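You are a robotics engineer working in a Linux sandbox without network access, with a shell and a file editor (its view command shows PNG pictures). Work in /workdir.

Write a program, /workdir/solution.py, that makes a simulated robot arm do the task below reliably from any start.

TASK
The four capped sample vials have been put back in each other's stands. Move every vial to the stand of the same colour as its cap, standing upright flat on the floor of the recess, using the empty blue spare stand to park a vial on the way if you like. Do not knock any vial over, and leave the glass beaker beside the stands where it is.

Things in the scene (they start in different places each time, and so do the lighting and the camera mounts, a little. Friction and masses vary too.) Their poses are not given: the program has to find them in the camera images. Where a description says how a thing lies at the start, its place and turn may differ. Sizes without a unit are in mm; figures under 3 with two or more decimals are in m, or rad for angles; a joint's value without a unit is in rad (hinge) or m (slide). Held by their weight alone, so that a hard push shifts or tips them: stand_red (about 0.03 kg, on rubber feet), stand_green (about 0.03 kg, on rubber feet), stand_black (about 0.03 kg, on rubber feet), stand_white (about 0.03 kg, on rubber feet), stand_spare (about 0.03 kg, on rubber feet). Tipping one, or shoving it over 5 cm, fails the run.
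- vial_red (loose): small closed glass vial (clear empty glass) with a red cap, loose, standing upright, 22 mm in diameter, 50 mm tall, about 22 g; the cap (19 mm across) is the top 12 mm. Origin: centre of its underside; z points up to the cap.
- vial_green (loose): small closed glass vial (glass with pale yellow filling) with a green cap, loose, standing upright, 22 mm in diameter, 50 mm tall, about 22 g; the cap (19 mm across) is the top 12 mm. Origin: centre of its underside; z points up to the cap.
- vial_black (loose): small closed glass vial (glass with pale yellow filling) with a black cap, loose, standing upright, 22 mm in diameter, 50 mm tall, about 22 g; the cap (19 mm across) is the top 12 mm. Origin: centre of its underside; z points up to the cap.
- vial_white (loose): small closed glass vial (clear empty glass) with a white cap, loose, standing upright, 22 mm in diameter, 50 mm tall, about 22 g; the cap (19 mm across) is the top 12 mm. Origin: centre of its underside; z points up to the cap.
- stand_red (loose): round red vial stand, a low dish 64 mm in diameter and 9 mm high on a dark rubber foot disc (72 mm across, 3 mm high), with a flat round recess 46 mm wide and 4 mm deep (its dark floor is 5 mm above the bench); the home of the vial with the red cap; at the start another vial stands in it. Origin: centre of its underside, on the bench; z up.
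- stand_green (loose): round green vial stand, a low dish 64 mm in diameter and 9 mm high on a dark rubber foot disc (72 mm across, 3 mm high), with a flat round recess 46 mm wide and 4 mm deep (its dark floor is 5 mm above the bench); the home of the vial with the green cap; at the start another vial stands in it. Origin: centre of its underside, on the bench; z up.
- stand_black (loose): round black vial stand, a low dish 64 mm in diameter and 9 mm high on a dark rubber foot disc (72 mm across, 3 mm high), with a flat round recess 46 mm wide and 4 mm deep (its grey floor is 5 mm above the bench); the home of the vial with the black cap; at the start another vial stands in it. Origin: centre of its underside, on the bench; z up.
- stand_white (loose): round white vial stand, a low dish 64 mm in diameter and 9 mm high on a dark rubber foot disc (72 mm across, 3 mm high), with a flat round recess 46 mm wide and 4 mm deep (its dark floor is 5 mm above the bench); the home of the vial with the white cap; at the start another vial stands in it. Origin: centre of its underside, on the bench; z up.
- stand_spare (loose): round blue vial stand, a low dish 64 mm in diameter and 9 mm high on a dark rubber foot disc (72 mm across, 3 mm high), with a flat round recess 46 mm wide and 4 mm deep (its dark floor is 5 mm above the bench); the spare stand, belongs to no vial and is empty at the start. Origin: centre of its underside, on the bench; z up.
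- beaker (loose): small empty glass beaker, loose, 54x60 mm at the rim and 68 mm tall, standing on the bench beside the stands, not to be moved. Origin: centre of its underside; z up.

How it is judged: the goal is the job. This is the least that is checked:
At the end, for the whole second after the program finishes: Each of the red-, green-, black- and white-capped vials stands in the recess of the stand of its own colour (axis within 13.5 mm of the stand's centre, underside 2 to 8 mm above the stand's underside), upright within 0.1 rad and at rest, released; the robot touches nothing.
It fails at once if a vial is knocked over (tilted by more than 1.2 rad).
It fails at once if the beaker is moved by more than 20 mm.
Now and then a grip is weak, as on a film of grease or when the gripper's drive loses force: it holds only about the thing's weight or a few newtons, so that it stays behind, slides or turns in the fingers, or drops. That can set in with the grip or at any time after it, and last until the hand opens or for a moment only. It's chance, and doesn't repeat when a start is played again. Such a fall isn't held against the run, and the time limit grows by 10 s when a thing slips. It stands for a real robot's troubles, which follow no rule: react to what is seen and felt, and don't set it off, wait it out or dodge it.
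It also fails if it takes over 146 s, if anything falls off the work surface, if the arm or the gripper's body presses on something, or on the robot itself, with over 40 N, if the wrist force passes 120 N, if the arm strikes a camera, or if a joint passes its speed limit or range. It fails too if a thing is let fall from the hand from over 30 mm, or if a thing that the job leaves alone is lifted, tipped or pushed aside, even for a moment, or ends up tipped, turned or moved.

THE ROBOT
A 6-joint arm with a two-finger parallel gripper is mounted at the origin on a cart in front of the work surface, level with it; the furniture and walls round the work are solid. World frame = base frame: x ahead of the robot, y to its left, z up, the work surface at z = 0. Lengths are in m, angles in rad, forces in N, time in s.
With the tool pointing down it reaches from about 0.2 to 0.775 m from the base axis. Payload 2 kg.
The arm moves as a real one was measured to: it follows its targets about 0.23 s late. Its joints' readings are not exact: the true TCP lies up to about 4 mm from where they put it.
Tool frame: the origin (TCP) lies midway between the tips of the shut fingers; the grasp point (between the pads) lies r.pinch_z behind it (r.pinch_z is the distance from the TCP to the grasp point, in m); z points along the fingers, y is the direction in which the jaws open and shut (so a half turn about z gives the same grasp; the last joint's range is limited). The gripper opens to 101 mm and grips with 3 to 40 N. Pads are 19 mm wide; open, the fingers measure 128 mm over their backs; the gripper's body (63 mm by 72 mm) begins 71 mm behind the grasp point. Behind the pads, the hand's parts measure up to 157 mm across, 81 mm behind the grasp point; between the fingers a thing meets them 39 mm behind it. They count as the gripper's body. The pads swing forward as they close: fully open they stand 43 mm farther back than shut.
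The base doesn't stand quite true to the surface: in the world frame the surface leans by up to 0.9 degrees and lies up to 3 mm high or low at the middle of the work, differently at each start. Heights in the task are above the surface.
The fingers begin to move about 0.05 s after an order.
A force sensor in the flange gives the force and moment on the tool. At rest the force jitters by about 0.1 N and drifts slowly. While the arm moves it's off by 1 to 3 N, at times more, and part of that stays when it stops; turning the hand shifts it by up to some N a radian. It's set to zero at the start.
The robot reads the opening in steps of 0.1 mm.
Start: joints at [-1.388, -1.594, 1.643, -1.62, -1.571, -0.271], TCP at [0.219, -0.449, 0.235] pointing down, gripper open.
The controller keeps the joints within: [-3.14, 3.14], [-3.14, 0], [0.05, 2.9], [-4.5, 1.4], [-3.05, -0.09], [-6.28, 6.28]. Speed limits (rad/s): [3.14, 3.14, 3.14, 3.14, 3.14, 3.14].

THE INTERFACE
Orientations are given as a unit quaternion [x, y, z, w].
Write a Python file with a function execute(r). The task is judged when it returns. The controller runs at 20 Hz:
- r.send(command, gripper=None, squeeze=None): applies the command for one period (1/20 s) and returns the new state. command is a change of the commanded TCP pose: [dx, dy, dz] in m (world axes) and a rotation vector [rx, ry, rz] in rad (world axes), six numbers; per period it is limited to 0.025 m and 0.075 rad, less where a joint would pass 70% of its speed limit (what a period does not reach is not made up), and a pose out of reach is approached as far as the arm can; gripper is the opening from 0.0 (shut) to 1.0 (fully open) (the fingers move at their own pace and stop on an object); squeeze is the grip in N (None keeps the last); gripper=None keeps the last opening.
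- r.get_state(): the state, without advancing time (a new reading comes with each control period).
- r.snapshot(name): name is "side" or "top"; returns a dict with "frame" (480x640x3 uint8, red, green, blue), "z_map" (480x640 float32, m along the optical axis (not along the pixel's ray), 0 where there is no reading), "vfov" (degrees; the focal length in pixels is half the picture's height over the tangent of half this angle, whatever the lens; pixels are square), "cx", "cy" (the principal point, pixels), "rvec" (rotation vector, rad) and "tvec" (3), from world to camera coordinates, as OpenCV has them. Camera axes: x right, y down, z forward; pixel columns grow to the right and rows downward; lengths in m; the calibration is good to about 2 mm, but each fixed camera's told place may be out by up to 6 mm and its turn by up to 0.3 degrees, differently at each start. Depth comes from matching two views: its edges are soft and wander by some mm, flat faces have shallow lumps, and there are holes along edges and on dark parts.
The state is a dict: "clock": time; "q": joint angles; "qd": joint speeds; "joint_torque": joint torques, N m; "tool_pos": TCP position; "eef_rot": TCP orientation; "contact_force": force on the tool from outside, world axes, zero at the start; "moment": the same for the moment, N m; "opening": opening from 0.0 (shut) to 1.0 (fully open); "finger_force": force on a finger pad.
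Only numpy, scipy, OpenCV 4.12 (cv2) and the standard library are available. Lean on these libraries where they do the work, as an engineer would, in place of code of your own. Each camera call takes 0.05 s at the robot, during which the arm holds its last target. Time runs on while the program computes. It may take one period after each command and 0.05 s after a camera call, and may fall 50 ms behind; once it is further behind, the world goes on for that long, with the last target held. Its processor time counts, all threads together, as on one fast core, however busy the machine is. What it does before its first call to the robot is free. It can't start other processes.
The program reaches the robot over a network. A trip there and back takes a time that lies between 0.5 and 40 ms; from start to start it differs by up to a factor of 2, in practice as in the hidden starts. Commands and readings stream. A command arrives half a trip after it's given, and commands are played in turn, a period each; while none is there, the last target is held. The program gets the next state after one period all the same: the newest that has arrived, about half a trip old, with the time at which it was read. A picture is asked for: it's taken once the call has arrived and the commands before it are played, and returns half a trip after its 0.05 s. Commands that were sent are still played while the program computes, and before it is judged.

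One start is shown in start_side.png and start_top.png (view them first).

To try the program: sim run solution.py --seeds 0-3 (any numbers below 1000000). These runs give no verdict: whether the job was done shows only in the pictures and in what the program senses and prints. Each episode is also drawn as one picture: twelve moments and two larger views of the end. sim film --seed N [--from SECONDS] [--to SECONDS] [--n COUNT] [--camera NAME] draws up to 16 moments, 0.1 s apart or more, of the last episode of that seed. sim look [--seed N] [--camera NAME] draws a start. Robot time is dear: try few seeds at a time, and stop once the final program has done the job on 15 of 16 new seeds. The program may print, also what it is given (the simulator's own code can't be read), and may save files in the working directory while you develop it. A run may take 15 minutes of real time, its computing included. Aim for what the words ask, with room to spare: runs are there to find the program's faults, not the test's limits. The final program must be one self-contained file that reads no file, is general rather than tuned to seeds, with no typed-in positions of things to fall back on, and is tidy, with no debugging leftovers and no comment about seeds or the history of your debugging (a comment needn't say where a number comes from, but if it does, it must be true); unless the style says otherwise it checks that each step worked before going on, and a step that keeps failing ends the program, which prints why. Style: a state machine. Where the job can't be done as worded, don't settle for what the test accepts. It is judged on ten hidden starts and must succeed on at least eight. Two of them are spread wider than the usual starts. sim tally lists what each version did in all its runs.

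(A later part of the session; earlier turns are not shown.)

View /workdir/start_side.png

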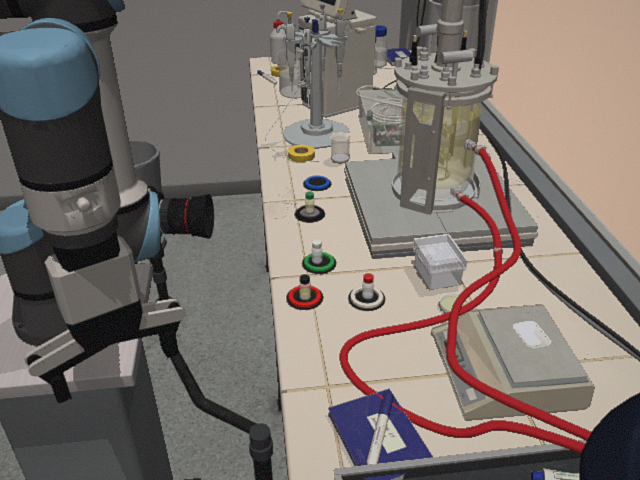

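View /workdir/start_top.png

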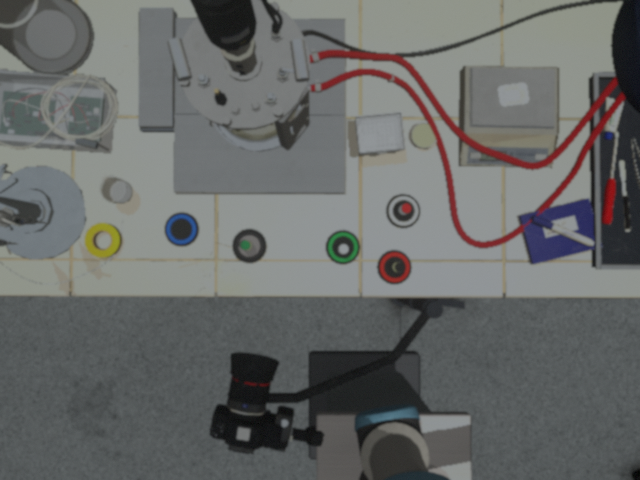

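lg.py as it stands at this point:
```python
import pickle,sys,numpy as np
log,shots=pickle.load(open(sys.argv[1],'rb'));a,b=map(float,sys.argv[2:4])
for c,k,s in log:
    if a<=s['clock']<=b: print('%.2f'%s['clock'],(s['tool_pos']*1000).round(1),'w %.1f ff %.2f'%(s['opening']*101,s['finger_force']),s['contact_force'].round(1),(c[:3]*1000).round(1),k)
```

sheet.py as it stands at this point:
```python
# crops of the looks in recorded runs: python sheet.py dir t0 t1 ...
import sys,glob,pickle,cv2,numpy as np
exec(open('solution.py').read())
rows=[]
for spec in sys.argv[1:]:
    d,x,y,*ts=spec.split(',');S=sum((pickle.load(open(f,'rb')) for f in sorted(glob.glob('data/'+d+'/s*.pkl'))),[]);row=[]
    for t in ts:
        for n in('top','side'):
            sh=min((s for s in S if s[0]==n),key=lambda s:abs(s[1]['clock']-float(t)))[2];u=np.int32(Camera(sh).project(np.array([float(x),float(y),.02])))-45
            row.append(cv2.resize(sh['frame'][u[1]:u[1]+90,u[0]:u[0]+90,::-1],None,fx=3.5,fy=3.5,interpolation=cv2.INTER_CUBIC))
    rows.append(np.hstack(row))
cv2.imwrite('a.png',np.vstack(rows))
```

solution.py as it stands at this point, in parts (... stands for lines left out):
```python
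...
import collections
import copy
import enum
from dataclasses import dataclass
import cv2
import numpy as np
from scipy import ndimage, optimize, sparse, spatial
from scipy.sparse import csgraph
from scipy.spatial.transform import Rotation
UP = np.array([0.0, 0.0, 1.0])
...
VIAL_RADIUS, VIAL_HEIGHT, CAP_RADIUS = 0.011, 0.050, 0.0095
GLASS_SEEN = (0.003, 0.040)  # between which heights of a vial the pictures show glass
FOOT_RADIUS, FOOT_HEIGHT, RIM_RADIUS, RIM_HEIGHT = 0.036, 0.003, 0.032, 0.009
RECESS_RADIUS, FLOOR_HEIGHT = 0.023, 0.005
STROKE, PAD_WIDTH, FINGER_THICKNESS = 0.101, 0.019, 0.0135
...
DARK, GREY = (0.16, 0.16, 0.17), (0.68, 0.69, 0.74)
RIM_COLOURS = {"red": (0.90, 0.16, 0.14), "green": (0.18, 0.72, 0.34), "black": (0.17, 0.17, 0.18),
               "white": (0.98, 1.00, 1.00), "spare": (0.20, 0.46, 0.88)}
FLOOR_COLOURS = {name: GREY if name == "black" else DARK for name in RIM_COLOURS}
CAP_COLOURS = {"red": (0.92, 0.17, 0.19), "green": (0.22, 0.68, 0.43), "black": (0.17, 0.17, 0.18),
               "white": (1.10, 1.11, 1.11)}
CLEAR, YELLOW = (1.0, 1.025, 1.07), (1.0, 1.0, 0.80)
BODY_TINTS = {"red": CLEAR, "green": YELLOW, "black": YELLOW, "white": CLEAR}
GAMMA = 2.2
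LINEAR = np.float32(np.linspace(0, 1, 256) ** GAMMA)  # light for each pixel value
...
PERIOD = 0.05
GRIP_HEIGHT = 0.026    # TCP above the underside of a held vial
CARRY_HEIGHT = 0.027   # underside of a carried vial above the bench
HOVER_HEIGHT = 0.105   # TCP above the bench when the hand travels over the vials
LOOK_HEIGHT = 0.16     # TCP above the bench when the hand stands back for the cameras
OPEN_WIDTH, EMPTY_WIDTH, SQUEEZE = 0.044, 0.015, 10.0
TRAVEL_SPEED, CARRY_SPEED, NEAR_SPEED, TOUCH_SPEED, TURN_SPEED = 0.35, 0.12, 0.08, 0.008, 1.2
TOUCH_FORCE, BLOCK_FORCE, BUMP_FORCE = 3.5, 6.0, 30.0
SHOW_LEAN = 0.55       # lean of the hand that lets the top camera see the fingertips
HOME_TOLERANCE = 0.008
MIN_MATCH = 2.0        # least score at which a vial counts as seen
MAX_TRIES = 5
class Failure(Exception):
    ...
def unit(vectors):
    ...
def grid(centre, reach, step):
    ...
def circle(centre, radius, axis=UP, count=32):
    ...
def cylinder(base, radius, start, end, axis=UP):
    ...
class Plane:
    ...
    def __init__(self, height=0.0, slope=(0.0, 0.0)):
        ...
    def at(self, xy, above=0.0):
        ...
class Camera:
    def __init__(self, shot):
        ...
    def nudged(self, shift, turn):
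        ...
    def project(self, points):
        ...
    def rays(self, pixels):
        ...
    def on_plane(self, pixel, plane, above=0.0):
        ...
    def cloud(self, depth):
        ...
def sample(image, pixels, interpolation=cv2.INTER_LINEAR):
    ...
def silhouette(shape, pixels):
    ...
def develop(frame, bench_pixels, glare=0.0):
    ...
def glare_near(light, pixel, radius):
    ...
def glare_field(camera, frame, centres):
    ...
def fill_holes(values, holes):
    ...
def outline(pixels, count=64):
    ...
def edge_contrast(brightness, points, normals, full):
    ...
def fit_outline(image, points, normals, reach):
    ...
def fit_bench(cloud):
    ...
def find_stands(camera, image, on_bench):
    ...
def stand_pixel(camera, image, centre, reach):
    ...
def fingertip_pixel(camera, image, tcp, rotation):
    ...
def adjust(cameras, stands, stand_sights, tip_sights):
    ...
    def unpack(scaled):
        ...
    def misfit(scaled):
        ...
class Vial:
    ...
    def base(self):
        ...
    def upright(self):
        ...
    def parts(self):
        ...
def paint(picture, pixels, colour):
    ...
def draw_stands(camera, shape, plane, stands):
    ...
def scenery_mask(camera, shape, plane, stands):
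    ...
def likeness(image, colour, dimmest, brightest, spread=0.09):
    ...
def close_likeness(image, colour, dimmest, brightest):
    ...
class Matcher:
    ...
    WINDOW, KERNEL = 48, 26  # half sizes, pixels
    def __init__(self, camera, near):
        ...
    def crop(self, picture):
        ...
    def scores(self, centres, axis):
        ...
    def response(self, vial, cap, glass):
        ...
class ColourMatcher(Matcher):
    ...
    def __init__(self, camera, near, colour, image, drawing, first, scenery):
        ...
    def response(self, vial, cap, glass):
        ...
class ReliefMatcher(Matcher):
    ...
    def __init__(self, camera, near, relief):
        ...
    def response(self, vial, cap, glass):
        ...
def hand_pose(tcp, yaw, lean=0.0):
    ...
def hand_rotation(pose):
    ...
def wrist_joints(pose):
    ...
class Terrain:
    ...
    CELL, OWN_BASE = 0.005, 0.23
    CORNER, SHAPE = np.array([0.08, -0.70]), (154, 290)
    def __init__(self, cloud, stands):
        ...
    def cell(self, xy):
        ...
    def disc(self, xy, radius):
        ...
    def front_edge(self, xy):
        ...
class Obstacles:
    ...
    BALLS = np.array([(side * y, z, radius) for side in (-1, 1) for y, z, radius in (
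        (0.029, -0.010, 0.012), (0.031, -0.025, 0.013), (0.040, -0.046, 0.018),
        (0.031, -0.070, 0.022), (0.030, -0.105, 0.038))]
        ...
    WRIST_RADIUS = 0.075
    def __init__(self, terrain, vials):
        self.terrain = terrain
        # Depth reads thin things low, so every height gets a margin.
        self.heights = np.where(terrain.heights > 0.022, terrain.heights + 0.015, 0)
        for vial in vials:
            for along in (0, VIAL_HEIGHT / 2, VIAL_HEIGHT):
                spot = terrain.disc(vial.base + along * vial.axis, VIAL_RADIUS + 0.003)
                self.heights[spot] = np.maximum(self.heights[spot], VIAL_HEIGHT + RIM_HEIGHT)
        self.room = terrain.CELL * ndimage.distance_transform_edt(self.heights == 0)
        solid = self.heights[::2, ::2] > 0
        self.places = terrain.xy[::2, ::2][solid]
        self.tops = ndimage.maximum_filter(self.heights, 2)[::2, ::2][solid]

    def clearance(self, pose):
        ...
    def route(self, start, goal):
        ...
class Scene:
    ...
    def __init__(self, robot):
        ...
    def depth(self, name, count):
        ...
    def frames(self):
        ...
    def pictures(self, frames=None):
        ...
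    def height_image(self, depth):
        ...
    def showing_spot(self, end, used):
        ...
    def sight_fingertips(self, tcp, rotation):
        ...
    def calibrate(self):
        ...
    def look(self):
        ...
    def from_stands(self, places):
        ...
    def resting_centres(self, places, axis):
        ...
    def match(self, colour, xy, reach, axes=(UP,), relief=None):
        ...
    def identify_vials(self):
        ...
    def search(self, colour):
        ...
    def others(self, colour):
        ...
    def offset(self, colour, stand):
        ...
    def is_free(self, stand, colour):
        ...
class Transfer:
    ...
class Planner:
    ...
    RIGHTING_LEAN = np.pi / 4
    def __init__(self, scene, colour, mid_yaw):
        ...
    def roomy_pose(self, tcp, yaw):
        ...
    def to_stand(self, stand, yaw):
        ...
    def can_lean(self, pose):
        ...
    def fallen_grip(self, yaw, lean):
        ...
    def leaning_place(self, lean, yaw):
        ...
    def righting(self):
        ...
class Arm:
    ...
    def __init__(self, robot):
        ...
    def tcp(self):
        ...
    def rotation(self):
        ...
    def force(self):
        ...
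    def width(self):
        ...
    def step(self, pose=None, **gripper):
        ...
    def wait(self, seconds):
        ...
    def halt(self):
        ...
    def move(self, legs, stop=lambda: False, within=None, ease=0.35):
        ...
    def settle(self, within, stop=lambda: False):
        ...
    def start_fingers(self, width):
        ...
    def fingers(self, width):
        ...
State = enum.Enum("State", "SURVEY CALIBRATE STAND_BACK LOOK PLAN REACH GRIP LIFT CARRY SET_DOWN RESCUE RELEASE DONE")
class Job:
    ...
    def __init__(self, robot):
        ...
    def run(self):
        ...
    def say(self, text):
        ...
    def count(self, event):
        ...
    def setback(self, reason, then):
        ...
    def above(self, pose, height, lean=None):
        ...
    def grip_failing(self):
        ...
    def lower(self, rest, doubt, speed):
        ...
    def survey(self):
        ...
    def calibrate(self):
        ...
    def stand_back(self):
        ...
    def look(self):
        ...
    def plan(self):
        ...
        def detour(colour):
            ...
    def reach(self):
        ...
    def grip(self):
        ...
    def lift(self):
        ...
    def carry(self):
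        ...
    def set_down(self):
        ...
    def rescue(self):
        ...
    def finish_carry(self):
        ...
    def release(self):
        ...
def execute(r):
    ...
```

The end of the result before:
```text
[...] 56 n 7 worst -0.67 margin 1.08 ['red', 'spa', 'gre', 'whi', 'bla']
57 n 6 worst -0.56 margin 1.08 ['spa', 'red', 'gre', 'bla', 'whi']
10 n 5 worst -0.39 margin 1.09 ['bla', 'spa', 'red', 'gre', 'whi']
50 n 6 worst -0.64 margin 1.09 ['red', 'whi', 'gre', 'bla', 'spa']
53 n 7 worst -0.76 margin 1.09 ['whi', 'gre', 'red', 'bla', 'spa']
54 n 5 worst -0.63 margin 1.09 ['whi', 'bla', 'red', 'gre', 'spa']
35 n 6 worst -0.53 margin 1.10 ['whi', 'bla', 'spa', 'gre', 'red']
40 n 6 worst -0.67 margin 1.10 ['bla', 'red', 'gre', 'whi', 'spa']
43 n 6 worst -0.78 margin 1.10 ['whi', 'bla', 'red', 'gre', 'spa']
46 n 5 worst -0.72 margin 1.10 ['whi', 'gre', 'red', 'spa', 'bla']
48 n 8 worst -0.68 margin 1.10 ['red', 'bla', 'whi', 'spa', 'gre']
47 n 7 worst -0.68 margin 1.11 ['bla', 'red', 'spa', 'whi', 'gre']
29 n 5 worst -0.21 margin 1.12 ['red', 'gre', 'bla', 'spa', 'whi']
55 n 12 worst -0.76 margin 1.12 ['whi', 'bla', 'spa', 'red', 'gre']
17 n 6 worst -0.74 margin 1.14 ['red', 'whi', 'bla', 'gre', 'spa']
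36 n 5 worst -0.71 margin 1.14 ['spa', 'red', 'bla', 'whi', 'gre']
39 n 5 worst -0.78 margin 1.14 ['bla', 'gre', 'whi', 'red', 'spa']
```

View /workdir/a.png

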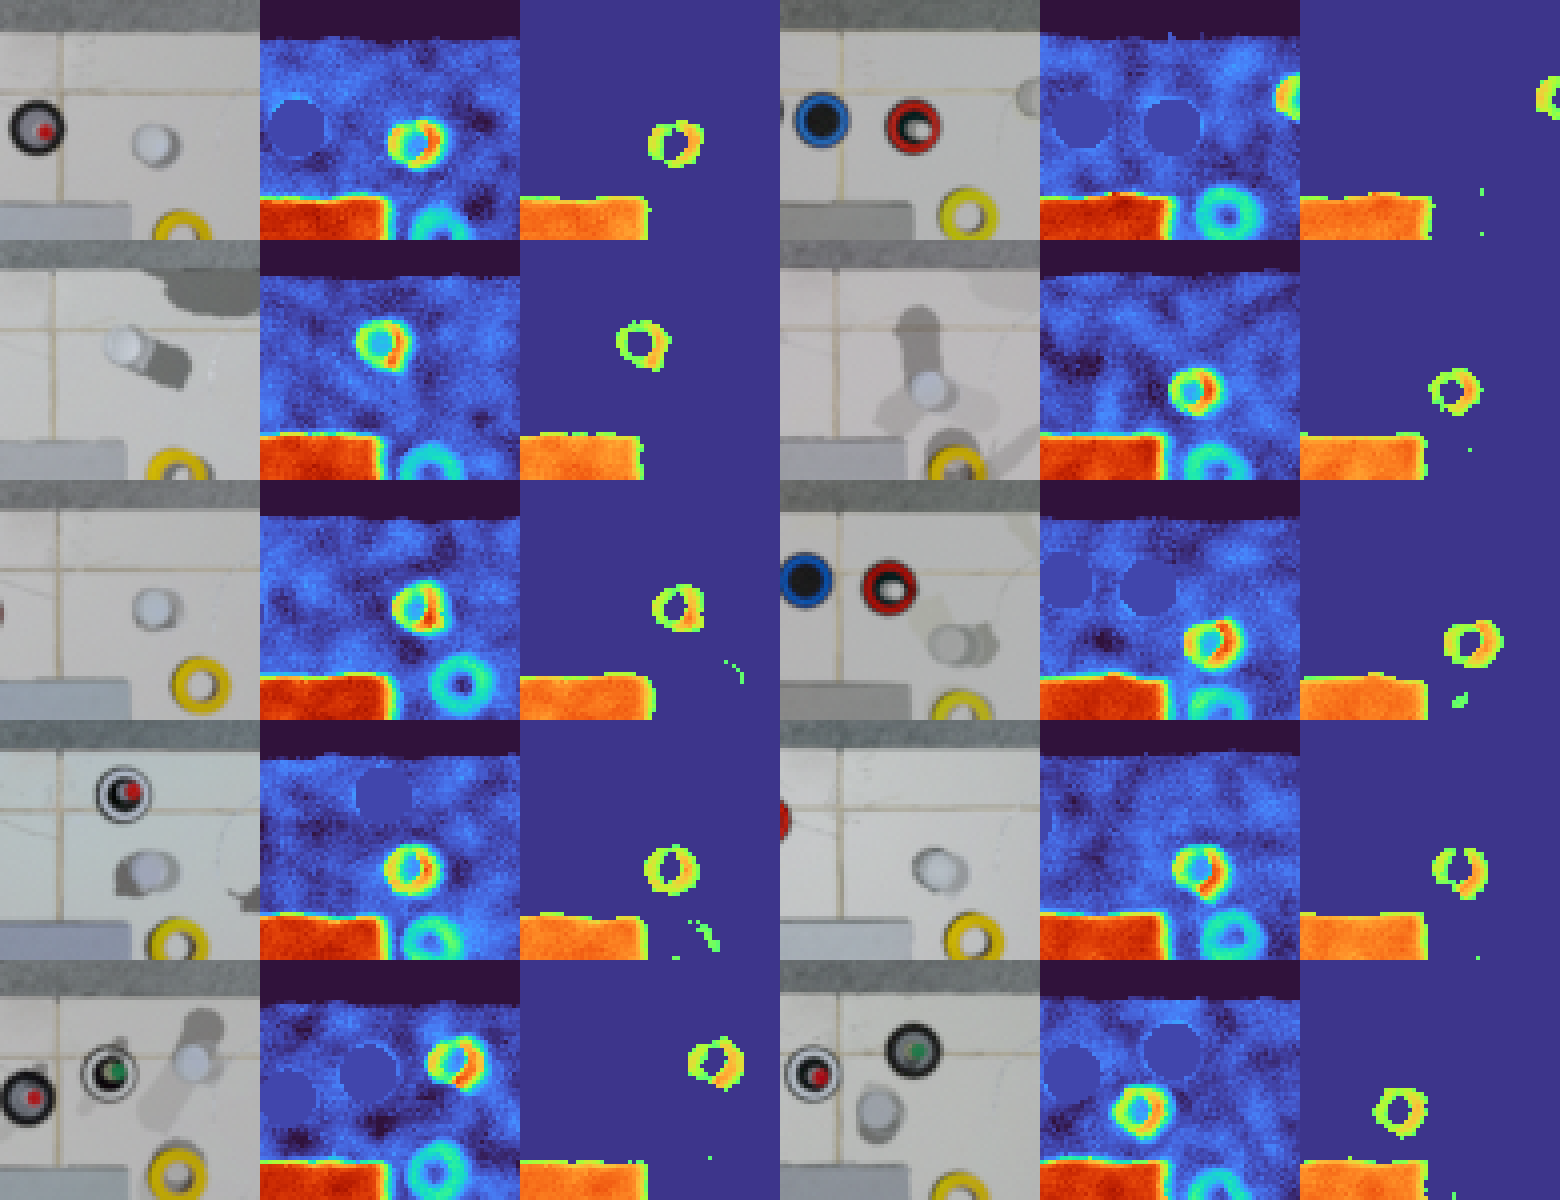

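```bash
cd /workdir; python3 - <<'E'
s=open('part2.py').read()
s=s.replace('''        # Depth reads thin things low, so every height gets a margin.
        self.heights = np.where(terrain.heights > 0.022, terrain.heights + 0.015, 0)
''','''        # Depth reads thin walls like the beaker's low: they are raised to their neighbours, plus a margin.
        raised = np.maximum(terrain.heights, np.minimum(ndimage.maximum_filter(terrain.heights, 25), 0.06))
        self.heights = np.where(terrain.heights > 0.022, raised + 0.015, 0)
''')
open('part2.py','w').write(s)
E
cat part1.py part2.py > solution.py
cat > verb.py <<'E'

class Verb(Job):
    def look(self):
        n = super().look()
        if self.transfer: v = self.scene.vials[self.transfer.colour]; self.say(f"   seen {self.transfer.colour} {v.centre.round(3)} {v.axis.round(2)} {v.score:.1f} off {self.scene.from_stands(v.centre)[0]*1000:.1f}")
        return n
    def reach(self):
        t = self.transfer; o = Obstacles(self.scene.terrain, self.scene.others(t.colour))
        self.say(f"   height {t.height:.3f} clear {o.clearance(t.grip):.3f} {o.clearance(t.goal):.3f} room {o.room[self.scene.terrain.cell(t.way)].min():.3f} edge {self.scene.terrain.from_edge[self.scene.terrain.cell(t.way)].min():.3f}")
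        return super().reach()
    def release(self):
        self.say(f"   release {1000*(self.arm.tcp[2]-self.transfer.goal[2]):.1f} w {self.arm.width*1000:.1f}")
        return super().release()
Job = Verb
E
cat solution.py verb.py wrap.py > dev.py; sim run dev.py --seeds 20,25,44,49
```

```text
seed 20: ran (85.36 s, 5.78 s of it while the program computed)
  peaks (forces smoothed over 0.04 s; joint_speed as a share of its limit): {'wrist_N': 13.6, 'joint_speed': 0.51}
  printed:
       7.3 s  moving the black vial to the spare stand
       7.3 s     height 0.053 clear 0.053 0.064 room 0.090 edge 0.090
      15.4 s     release 0.9 w 20.9
      18.0 s     seen black [ 0.607 -0.081  0.033] [0. 0. 1.] 10.1 off 1.6
      18.0 s  moving the green vial to the green stand
      18.0 s     height 0.053 clear 0.039 0.094 room 0.089 edge 0.080
      25.9 s     release 0.3 w 21.1
      28.1 s     seen green [ 0.49  -0.095  0.033] [0. 0. 1.] 11.9 off 1.0
      28.1 s  moving the black vial to the black stand
      28.1 s     height 0.053 clear 0.064 0.040 room 0.060 edge 0.080
      36.9 s     release -0.6 w 21.0
      39.1 s     seen black [0.48  0.016 0.032] [0. 0. 1.] 8.7 off 1.8
      39.1 s  moving the red vial to the spare stand
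      39.1 s     height 0.053 clear 0.037 0.064 room 0.058 edge 0.057
      48.1 s     release 1.3 w 21.1
      50.6 s     seen red [ 0.608 -0.081  0.033] [0. 0. 1.] 11.2 off 2.1
      50.6 s  moving the white vial to the white stand
      50.6 s     height 0.053 clear 0.092 0.039 room 0.090 edge 0.052
      55.2 s  the white vial is slipping
      56.5 s     release -2.6 w 21.8
      58.8 s     seen white [0.482 0.235 0.03 ] [0. 0. 1.] 8.5 off 7.2
      58.8 s  moving the white vial to the white stand
      58.8 s     height 0.053 clear 0.093 0.039 room 0.090 edge 0.052
      66.8 s     release 0.2 w 20.9
      69.0 s     seen white [0.052 0.127 0.026] [0. 0. 1.] 9.9 off 400.9
      69.0 s  moving the red vial to the red stand
      69.0 s     height 0.053 clear 0.063 0.090 room 0.060 edge 0.085
      79.7 s     release -1.0 w 21.1
      82.0 s     seen red [0.486 0.239 0.03 ] [0. 0. 1.] 10.6 off 2.0
      82.0 s  done: every vial stands in its own stand (mm off centre: red 2.0, green 1.1, black 0.7, white 0.1)
    data/r_211427120
seed 25: ran (65.31 s, 3.86 s of it while the program computed)
  peaks (forces smoothed over 0.04 s; joint_speed as a share of its limit): {'wrist_N': 14.54, 'joint_speed': 0.51}
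  printed:
       7.5 s  moving the white vial to the spare stand
       7.5 s     height 0.053 clear 0.122 0.063 room 0.086 edge 0.065
      15.2 s     release -0.3 w 21.0
      17.5 s     seen white [0.516 0.165 0.031] [0. 0. 1.] 10.0 off 1.6
      17.5 s  moving the green vial to the green stand
      17.5 s     height 0.053 clear 0.064 0.053 room 0.055 edge 0.050
      26.4 s     release -0.0 w 20.9
      28.6 s     seen green [0.458 0.249 0.031] [0. 0. 1.] 12.6 off 1.1
      28.6 s  moving the black vial to the black stand
      28.6 s     height 0.053 clear 0.035 0.064 room 0.085 edge 0.070
      37.0 s     release 1.2 w 21.1
      39.1 s     seen black [0.463 0.052 0.031] [0. 0. 1.] 10.0 off 2.0
      39.1 s  moving the red vial to the red stand
      39.1 s     height 0.053 clear 0.096 0.037 room 0.083 edge 0.114
      48.4 s     release -0.4 w 21.0
      50.8 s     seen red [0.568 0.03  0.031] [0. 0. 1.] 12.2 off 2.7
      50.8 s  moving the white vial to the white stand
      50.8 s     height 0.053 clear 0.052 0.098 room 0.040 edge 0.105
      60.7 s     release 0.7 w 20.6
      63.0 s     seen white [ 0.512 -0.147  0.032] [0. 0. 1.] 10.2 off 0.5
      63.0 s  done: every vial stands in its own stand (mm off centre: red 3.2, green 1.5, black 2.0, white 0.5)
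    data/r_211450353
seed 44: ran (96.82 s, 4.69 s of it while the program computed)
  peaks (forces smoothed over 0.04 s; joint_speed as a share of its limit): {'wrist_N': 13.51, 'joint_speed': 0.47}
  printed:
       7.8 s  moving the white vial to the spare stand
       7.8 s     height 0.053 clear 0.069 0.098 room 0.120 edge 0.080
      16.7 s     release -0.1 w 21.0
      18.9 s     seen white [ 0.497 -0.154  0.032] [0. 0. 1.] 13.3 off 2.2
      18.9 s  moving the green vial to the green stand
      18.9 s     height 0.053 clear 0.027 0.071 room 0.055 edge 0.055
      31.2 s     release -0.1 w 21.1
      33.4 s     seen green [ 0.481 -0.011  0.03 ] [0. 0. 1.] 14.0 off 1.1
      33.4 s  moving the white vial to the white stand
      33.4 s     height 0.053 clear 0.089 0.029 room 0.054 edge 0.055
      46.1 s     release 0.8 w 21.0
      48.3 s     seen white [0.491 0.439 0.024] [0. 0. 1.] 10.5 off 2.2
      48.3 s  moving the red vial to the spare stand
      48.3 s     height 0.053 clear 0.043 0.087 room 0.054 edge 0.055
      60.4 s     release -0.5 w 20.9
      62.6 s     seen red [ 0.497 -0.154  0.032] [0. 0. 1.] 16.4 off 2.2
      62.6 s  moving the black vial to the black stand
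      62.6 s     height 0.053 clear 0.047 0.041 room 0.075 edge 0.125
      71.9 s     release 0.3 w 21.0
      74.2 s     seen black [0.523 0.334 0.026] [0. 0. 1.] 9.1 off 0.7
      74.2 s  moving the red vial to the red stand
      74.2 s     height 0.053 clear 0.089 0.049 room 0.060 edge 0.095
      79.2 s  the red vial is slipping
      80.5 s     release 2.1 w 21.7
      82.8 s     seen red [ 0.497 -0.155  0.033] [0. 0. 1.] 15.9 off 3.0
      82.8 s  moving the red vial to the red stand
      82.8 s     height 0.053 clear 0.090 0.049 room 0.060 edge 0.095
      92.2 s     release 0.7 w 20.7
      94.5 s     seen red [0.519 0.113 0.029] [0. 0. 1.] 10.6 off 1.1
      94.5 s  done: every vial stands in its own stand (mm off centre: red 1.1, green 1.1, black 1.1, white 0.5)
    data/r_211506152
seed 49: ran (73.87 s, 3.63 s of it while the program computed)
  peaks (forces smoothed over 0.04 s; joint_speed as a share of its limit): {'wrist_N': 11.98, 'joint_speed': 0.48}
  printed:
       7.5 s  moving the green vial to the spare stand
       7.5 s     height 0.053 clear 0.042 0.083 room 0.049 edge 0.040
      16.9 s     release -0.2 w 20.9
      19.1 s     seen green [0.498 0.161 0.031] [0. 0. 1.] 12.8 off 1.6
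      19.1 s  moving the black vial to the black stand
      19.1 s     height 0.053 clear 0.057 0.041 room 0.045 edge 0.040
      30.7 s     release 1.1 w 20.9
      32.8 s     seen black [0.467 0.467 0.034] [0. 0. 1.] 11.7 off 0.7
      32.8 s  moving the red vial to the red stand
      32.8 s     height 0.053 clear 0.026 0.058 room 0.045 edge 0.105
      43.0 s     release -0.5 w 20.9
      45.4 s     seen red [ 0.549 -0.008  0.029] [0. 0. 1.] 12.9 off 1.5
      45.4 s  moving the white vial to the white stand
      45.4 s     height 0.053 clear 0.057 0.029 room 0.045 edge 0.100
      57.0 s     release 1.3 w 21.0
      59.3 s     seen white [0.496 0.34  0.032] [0. 0. 1.] 8.9 off 0.0
      59.3 s  moving the green vial to the green stand
      59.3 s     height 0.053 clear 0.076 0.056 room 0.058 edge 0.075
      69.3 s     release -0.6 w 20.9
      71.7 s     seen green [ 0.565 -0.132  0.028] [0. 0. 1.] 14.0 off 2.1
      71.7 s  done: every vial stands in its own stand (mm off centre: red 1.6, green 2.1, black 1.0, white 0.7)
    data/r_211557760
seed 20 drawn, picture: /workdir/pics/film_25_20.png
seed 25 drawn, picture: /workdir/pics/film_25_25.png
seed 44 drawn, picture: /workdir/pics/film_25_44.png
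seed 49 drawn, picture: /workdir/pics/film_25_49.png
4 run
```

```bash
cd /workdir; python3 lg.py data/r_211427120/log.pkl 54.2 56.9; echo; python3 lg.py data/r_211506152/log.pkl 78.5 80.6;  python3 sheet.py r_211427120,.48,.19,50.7,58.9,69.1
```

View /workdir/a.png

```text
54.20 [483.1 238.   54.6] w 43.9 ff 0.00 [-2.6 -2.5  0.3] [ 0.   0.  -2.9] {}
54.25 [483.1 238.   50.7] w 43.9 ff 0.00 [-2.4 -3.   0.5] [ 0.   0.  -2.3] {}
54.30 [483. 238.  47.] w 43.9 ff 0.00 [-2.9 -3.4  0.3] [ 0.   0.  -1.7] {}
54.35 [483.  238.   43.6] w 43.9 ff 0.00 [-2.8 -2.5 -0. ] [ 0.   0.  -1.1] {}
54.40 [483.  238.   40.6] w 43.9 ff 0.00 [-2.6 -2.7  0.5] [ 0.   0.  -0.6] {}
54.45 [483. 238.  38.] w 43.9 ff 0.00 [-2.5 -2.4 -0. ] [ 0.  0. -0.] {}
54.50 [483.  238.   35.9] w 43.9 ff 0.00 [-2.5 -2.4 -0.5] [0. 0. 0.] {}
54.55 [482.9 238.   34.3] w 43.9 ff 0.00 [-2.5 -3.5 -0.3] [0. 0. 0.] {}
54.60 [482.9 238.   33.2] w 43.9 ff 0.00 [-3.1 -2.8 -0.3] [0. 0. 0.] {}
54.65 [482.9 238.   32.4] w 43.9 ff 0.00 [-3.  -2.7 -0.2] [0. 0. 0.] {}
54.70 [482.9 238.   31.9] w 43.9 ff 0.00 [-2.6 -2.8 -0.1] [0. 0. 0.] {}
54.75 [482.9 238.   31.6] w 43.9 ff 0.00 [-2.6 -2.2  0.3] [0. 0. 0.] {'gripper': 0.0, 'squeeze': 10.0}
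54.80 [482.9 238.   31.3] w 42.0 ff 0.00 [-2.9 -2.2  0.1] [0. 0. 0.] {}
54.85 [482.9 238.   31.2] w 35.8 ff 0.00 [-3.  -2.3 -0. ] [0. 0. 0.] {}
54.90 [482.9 238.   31.1] w 29.4 ff 0.00 [-2.7 -2.7  0.2] [0. 0. 0.] {}
54.95 [482.9 238.   31. ] w 23.1 ff 0.00 [-2.9 -2.5  0.1] [0. 0. 0.] {}
55.00 [483.1 238.   31.2] w 20.9 ff 9.50 [-3.2 -2.6  2.3] [0. 0. 0.] {}
55.05 [483.1 238.   31.1] w 20.9 ff 9.53 [-3.3 -2.6  2.9] [0. 0. 0.] {}
55.10 [483.1 238.   31.1] w 20.9 ff 9.54 [-3.2 -2.5  3.2] [0. 0. 0.] {}
55.15 [483.1 238.   31.1] w 21.0 ff 9.14 [-2.5 -2.2  1. ] [-0.   0.   0.3] {}
55.20 [483. 238.  31.] w 21.8 ff 1.54 [-2.5 -2.5  0.2] [0.  0.  0.9] {}
55.25 [482.9 238.   31. ] w 21.8 ff 0.87 [-3.1 -2.8  0.4] [0. 0. 0.] {}
55.30 [482.9 238.   31.1] w 21.8 ff 0.68 [-2.6 -2.5  0. ] [0. 0. 0.] {}
55.35 [482.9 238.   31.4] w 21.8 ff 0.64 [-2.8 -2.9  0.2] [0. 0. 0.] {}
55.40 [482.9 238.   31.6] w 21.8 ff 0.60 [-2.7 -2.6 -0.1] [0. 0. 0.] {}
55.45 [483.  238.   31.7] w 21.8 ff 0.62 [-2.4 -2.6 -0.1] [0. 0. 0.] {}
55.50 [483.  238.   31.8] w 21.8 ff 0.66 [-2.9 -2.4  0.1] [0. 0. 0.] {}
55.55 [483.  238.   31.9] w 21.8 ff 0.66 [-2.6 -2.7  0.2] [0.  0.  0.1] {}
55.60 [482.9 238.   32. ] w 21.8 ff 0.66 [-2.6 -2.7  0.2] [0.  0.  0.4] {}
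55.65 [482.9 238.   32. ] w 21.8 ff 0.67 [-2.6 -2.6  0.1] [0.  0.  0.6] {}
55.70 [482.9 238.   32.1] w 21.8 ff 0.67 [-2.7 -2.6  0.1] [0.  0.  0.3] {}
55.75 [482.9 238.   32.3] w 21.8 ff 0.66 [-2.7 -2.6  0. ] [ 0.   0.  -0.1] {}
55.80 [482.9 238.   32.6] w 21.8 ff 0.67 [-2.6 -2.6 -0.4] [ 0.   0.  -0.4] {}
55.85 [482.9 238.   32.8] w 21.8 ff 0.66 [-2.6 -2.9 -0.3] [ 0.   0.  -0.4] {}
55.90 [483. 238.  33.] w 21.8 ff 0.67 [-2.9 -2.5 -0.5] [ 0.   0.  -0.4] {}
55.95 [483. 238.  33.] w 21.8 ff 0.67 [-2.8 -2.6  0. ] [ 0.   0.  -0.4] {}
56.00 [483.  238.   32.9] w 21.8 ff 0.69 [-2.7 -2.7 -0.3] [ 0.   0.  -0.4] {}
56.05 [483.  238.   32.7] w 21.8 ff 0.73 [-2.4 -2.7 -0.1] [ 0.   0.  -0.4] {}
56.10 [483.  238.   32.4] w 21.8 ff 0.77 [-2.6 -2.9  0.4] [ 0.   0.  -0.4] {}
56.15 [483.  238.   32.1] w 21.8 ff 0.68 [-2.2 -2.6  0.2] [ 0.   0.  -0.4] {}
56.20 [483.  238.   31.7] w 21.8 ff 0.66 [-2.7 -2.5  0.5] [ 0.   0.  -0.4] {}
56.25 [483.  238.   31.4] w 21.8 ff 0.66 [-3.1 -2.6 -0.2] [ 0.   0.  -0.4] {}
56.30 [483. 238.  31.] w 21.8 ff 0.66 [-2.6 -2.6  0.3] [ 0.   0.  -0.3] {}
56.35 [483.  238.   30.6] w 21.8 ff 0.67 [-3.  -2.7  0.2] [ 0.   0.  -0.2] {}
56.40 [483.  238.   30.2] w 21.8 ff 0.67 [-2.8 -2.8  0.3] [ 0.  0. -0.] {}
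56.45 [482.9 238.   29.9] w 21.8 ff 0.67 [-3.1 -2.6  0.2] [0. 0. 0.] {}
56.50 [482.9 238.   29.6] w 21.8 ff 0.67 [-3.1 -2.9 -0.1] [0. 0. 0.] {}
56.55 [482.9 238.   29.4] w 21.8 ff 0.67 [-2.9 -2.9  0. ] [0. 0. 0.] {}
56.60 [482.9 238.   29.2] w 21.8 ff 0.67 [-2.7 -2.5 -0. ] [0. 0. 0.] {'gripper': 0.4356435643564356, 'squeeze': 10.0}
56.65 [482.9 238.   29.1] w 23.7 ff 0.00 [-2.8 -2.6  0.2] [0. 0. 0.] {}
56.70 [482.9 238.   29.1] w 30.1 ff 0.00 [-2.7 -2.6  0.5] [0. 0. 0.] {}
56.75 [482.9 238.   29. ] w 36.4 ff 0.00 [-2.7 -2.4  0.2] [0. 0. 0.] {}
56.80 [482.9 238.   29. ] w 42.7 ff 0.00 [-2.8 -2.2  0.3] [0. 0. 0.] {}
56.85 [482.9 238.   29. ] w 43.9 ff 0.00 [-3.  -2.2  0.2] [0. 0. 0.] {}
56.90 [482.9 238.   28.9] w 43.9 ff 0.00 [-2.9 -2.5  0.3] [0. 0. 0.] {}

78.50 [ 497.  -154.1   38.5] w 43.9 ff 0.00 [-1.   0.8  1. ] [0. 0. 0.] {}
78.55 [ 497.  -154.1   36.9] w 43.9 ff 0.00 [-0.6 -0.4 -0.4] [0. 0. 0.] {}
78.60 [ 497.  -154.1   35.8] w 43.9 ff 0.00 [-0.4  0.4 -0.5] [0. 0. 0.] {}
78.65 [ 497.  -154.1   35. ] w 43.9 ff 0.00 [-0.6  0.2  0.1] [0. 0. 0.] {}
78.70 [ 497.  -154.1   34.5] w 43.9 ff 0.00 [-0.6  0.   0.2] [0. 0. 0.] {}
78.75 [ 497.  -154.1   34.1] w 43.9 ff 0.00 [-0.6  0.   0.3] [0. 0. 0.] {'gripper': 0.0, 'squeeze': 10.0}
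78.80 [ 497.  -154.1   33.9] w 42.0 ff 0.00 [-0.7 -0.5 -0.4] [0. 0. 0.] {}
78.85 [ 497.  -154.1   33.8] w 35.8 ff 0.00 [-0.6 -0.  -0.3] [0. 0. 0.] {}
78.90 [ 497.  -154.1   33.7] w 29.4 ff 0.00 [-0.5 -0.  -0.3] [0. 0. 0.] {}
78.95 [ 497.  -154.1   33.6] w 23.1 ff 0.00 [-0.3  0.1  0.1] [0. 0. 0.] {}
79.00 [ 497.2 -154.2   33.7] w 20.7 ff 9.54 [-0.6  0.2  2.7] [0. 0. 0.] {}
79.05 [ 497.1 -154.2   33.7] w 20.7 ff 9.57 [-1.2  0.4  2.7] [0. 0. 0.] {}
79.10 [ 497.1 -154.2   33.7] w 20.7 ff 9.58 [-0.9  0.5  3. ] [0. 0. 0.] {}
79.15 [ 497.2 -154.2   33.7] w 20.7 ff 9.58 [-0.9  0.2  3. ] [0.  0.  0.3] {}
79.20 [ 497.1 -154.1   33.6] w 21.4 ff 3.27 [-0.4  0.1 -0.2] [0.  0.  0.9] {}
79.25 [ 497.  -154.1   33.6] w 21.7 ff 1.09 [-0.5 -0.  -0.6] [0.  0.  1.4] {}
79.30 [ 497.  -154.1   33.7] w 21.7 ff 0.81 [-0.7  0.  -0.2] [0. 0. 0.] {}
79.35 [ 497.  -154.1   34.1] w 21.7 ff 0.77 [-0.5  0.1 -0.1] [0. 0. 0.] {}
79.40 [ 497.  -154.1   34.6] w 21.7 ff 0.70 [-0.2  0.3 -0.1] [0. 0. 0.] {}
79.45 [ 497.  -154.1   35. ] w 21.7 ff 0.66 [-0.6  0.4 -0.6] [0. 0. 0.] {}
79.50 [ 497.  -154.1   35.4] w 21.7 ff 0.76 [-0.8  0.2 -0.2] [0. 0. 0.] {}
79.55 [ 497.  -154.1   35.6] w 21.7 ff 0.77 [-0.8  0.1 -0.5] [0. 0. 0.] {}
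79.60 [ 497.  -154.1   35.8] w 21.7 ff 0.77 [-0.8 -0.2 -0.3] [0.  0.  0.1] {}
79.65 [ 497.  -154.1   35.9] w 21.7 ff 0.78 [-0.9  0.1 -0.2] [0. 0. 0.] {}
79.70 [ 497.  -154.1   35.9] w 21.7 ff 0.78 [-0.8  0.5 -0.5] [ 0.   0.  -0.1] {}
79.75 [ 497.  -154.1   36. ] w 21.7 ff 0.78 [-0.6  0.3 -0.3] [ 0.   0.  -0.4] {}
79.80 [ 497.  -154.1   36.1] w 21.7 ff 0.78 [-0.3  0.1 -0.8] [ 0.   0.  -0.4] {}
79.85 [ 497.  -154.1   36. ] w 21.7 ff 0.79 [-0.6  0.  -0.5] [ 0.   0.  -0.4] {}
79.90 [ 497.  -154.1   35.9] w 21.7 ff 0.81 [-0.6  0.2 -0.4] [ 0.   0.  -0.4] {}
79.95 [ 497.  -154.1   35.7] w 21.7 ff 0.85 [-0.9  0.4 -0.7] [ 0.   0.  -0.4] {}
80.00 [ 497.  -154.1   35.4] w 21.7 ff 0.90 [-0.6  0.3 -0.7] [ 0.   0.  -0.4] {}
80.05 [ 497.  -154.1   35.1] w 21.7 ff 0.80 [-0.6 -0.3 -0. ] [ 0.   0.  -0.4] {}
80.10 [ 497.  -154.1   34.8] w 21.7 ff 0.78 [-0.8 -0.2  0.1] [ 0.   0.  -0.4] {}
80.15 [ 497.  -154.1   34.4] w 21.7 ff 0.78 [-0.5  0.3  0.2] [ 0.   0.  -0.4] {}
80.20 [ 497.  -154.1   34. ] w 21.7 ff 0.78 [-0.7  0.2  0.1] [ 0.   0.  -0.4] {}
80.25 [ 497.  -154.1   33.7] w 21.7 ff 0.78 [-0.8  0.2 -0.1] [ 0.   0.  -0.3] {}
80.30 [ 497.  -154.1   33.3] w 21.7 ff 0.78 [-1.  0. -0.] [ 0.   0.  -0.2] {}
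80.35 [ 497.  -154.1   32.9] w 21.7 ff 0.77 [-1.  -0.4 -0. ] [ 0.   0.  -0.1] {}
80.40 [ 497.  -154.1   32.5] w 21.7 ff 0.78 [-1.4 -0.4 -0.3] [0. 0. 0.] {}
80.45 [ 497.  -154.1   32.2] w 21.7 ff 0.78 [-1.2  0.3  0.3] [0. 0. 0.] {}
80.50 [ 497.  -154.1   32. ] w 21.7 ff 0.78 [-0.8  0.1  0.3] [0. 0. 0.] {}
80.55 [ 497.  -154.1   31.8] w 21.7 ff 0.78 [-0.8  0.1  0.5] [0. 0. 0.] {}
80.60 [ 497.  -154.1   31.7] w 21.7 ff 0.78 [-0.9 -0.1 -0.1] [0. 0. 0.] {'gripper': 0.4356435643564356, 'squeeze': 10.0}
```

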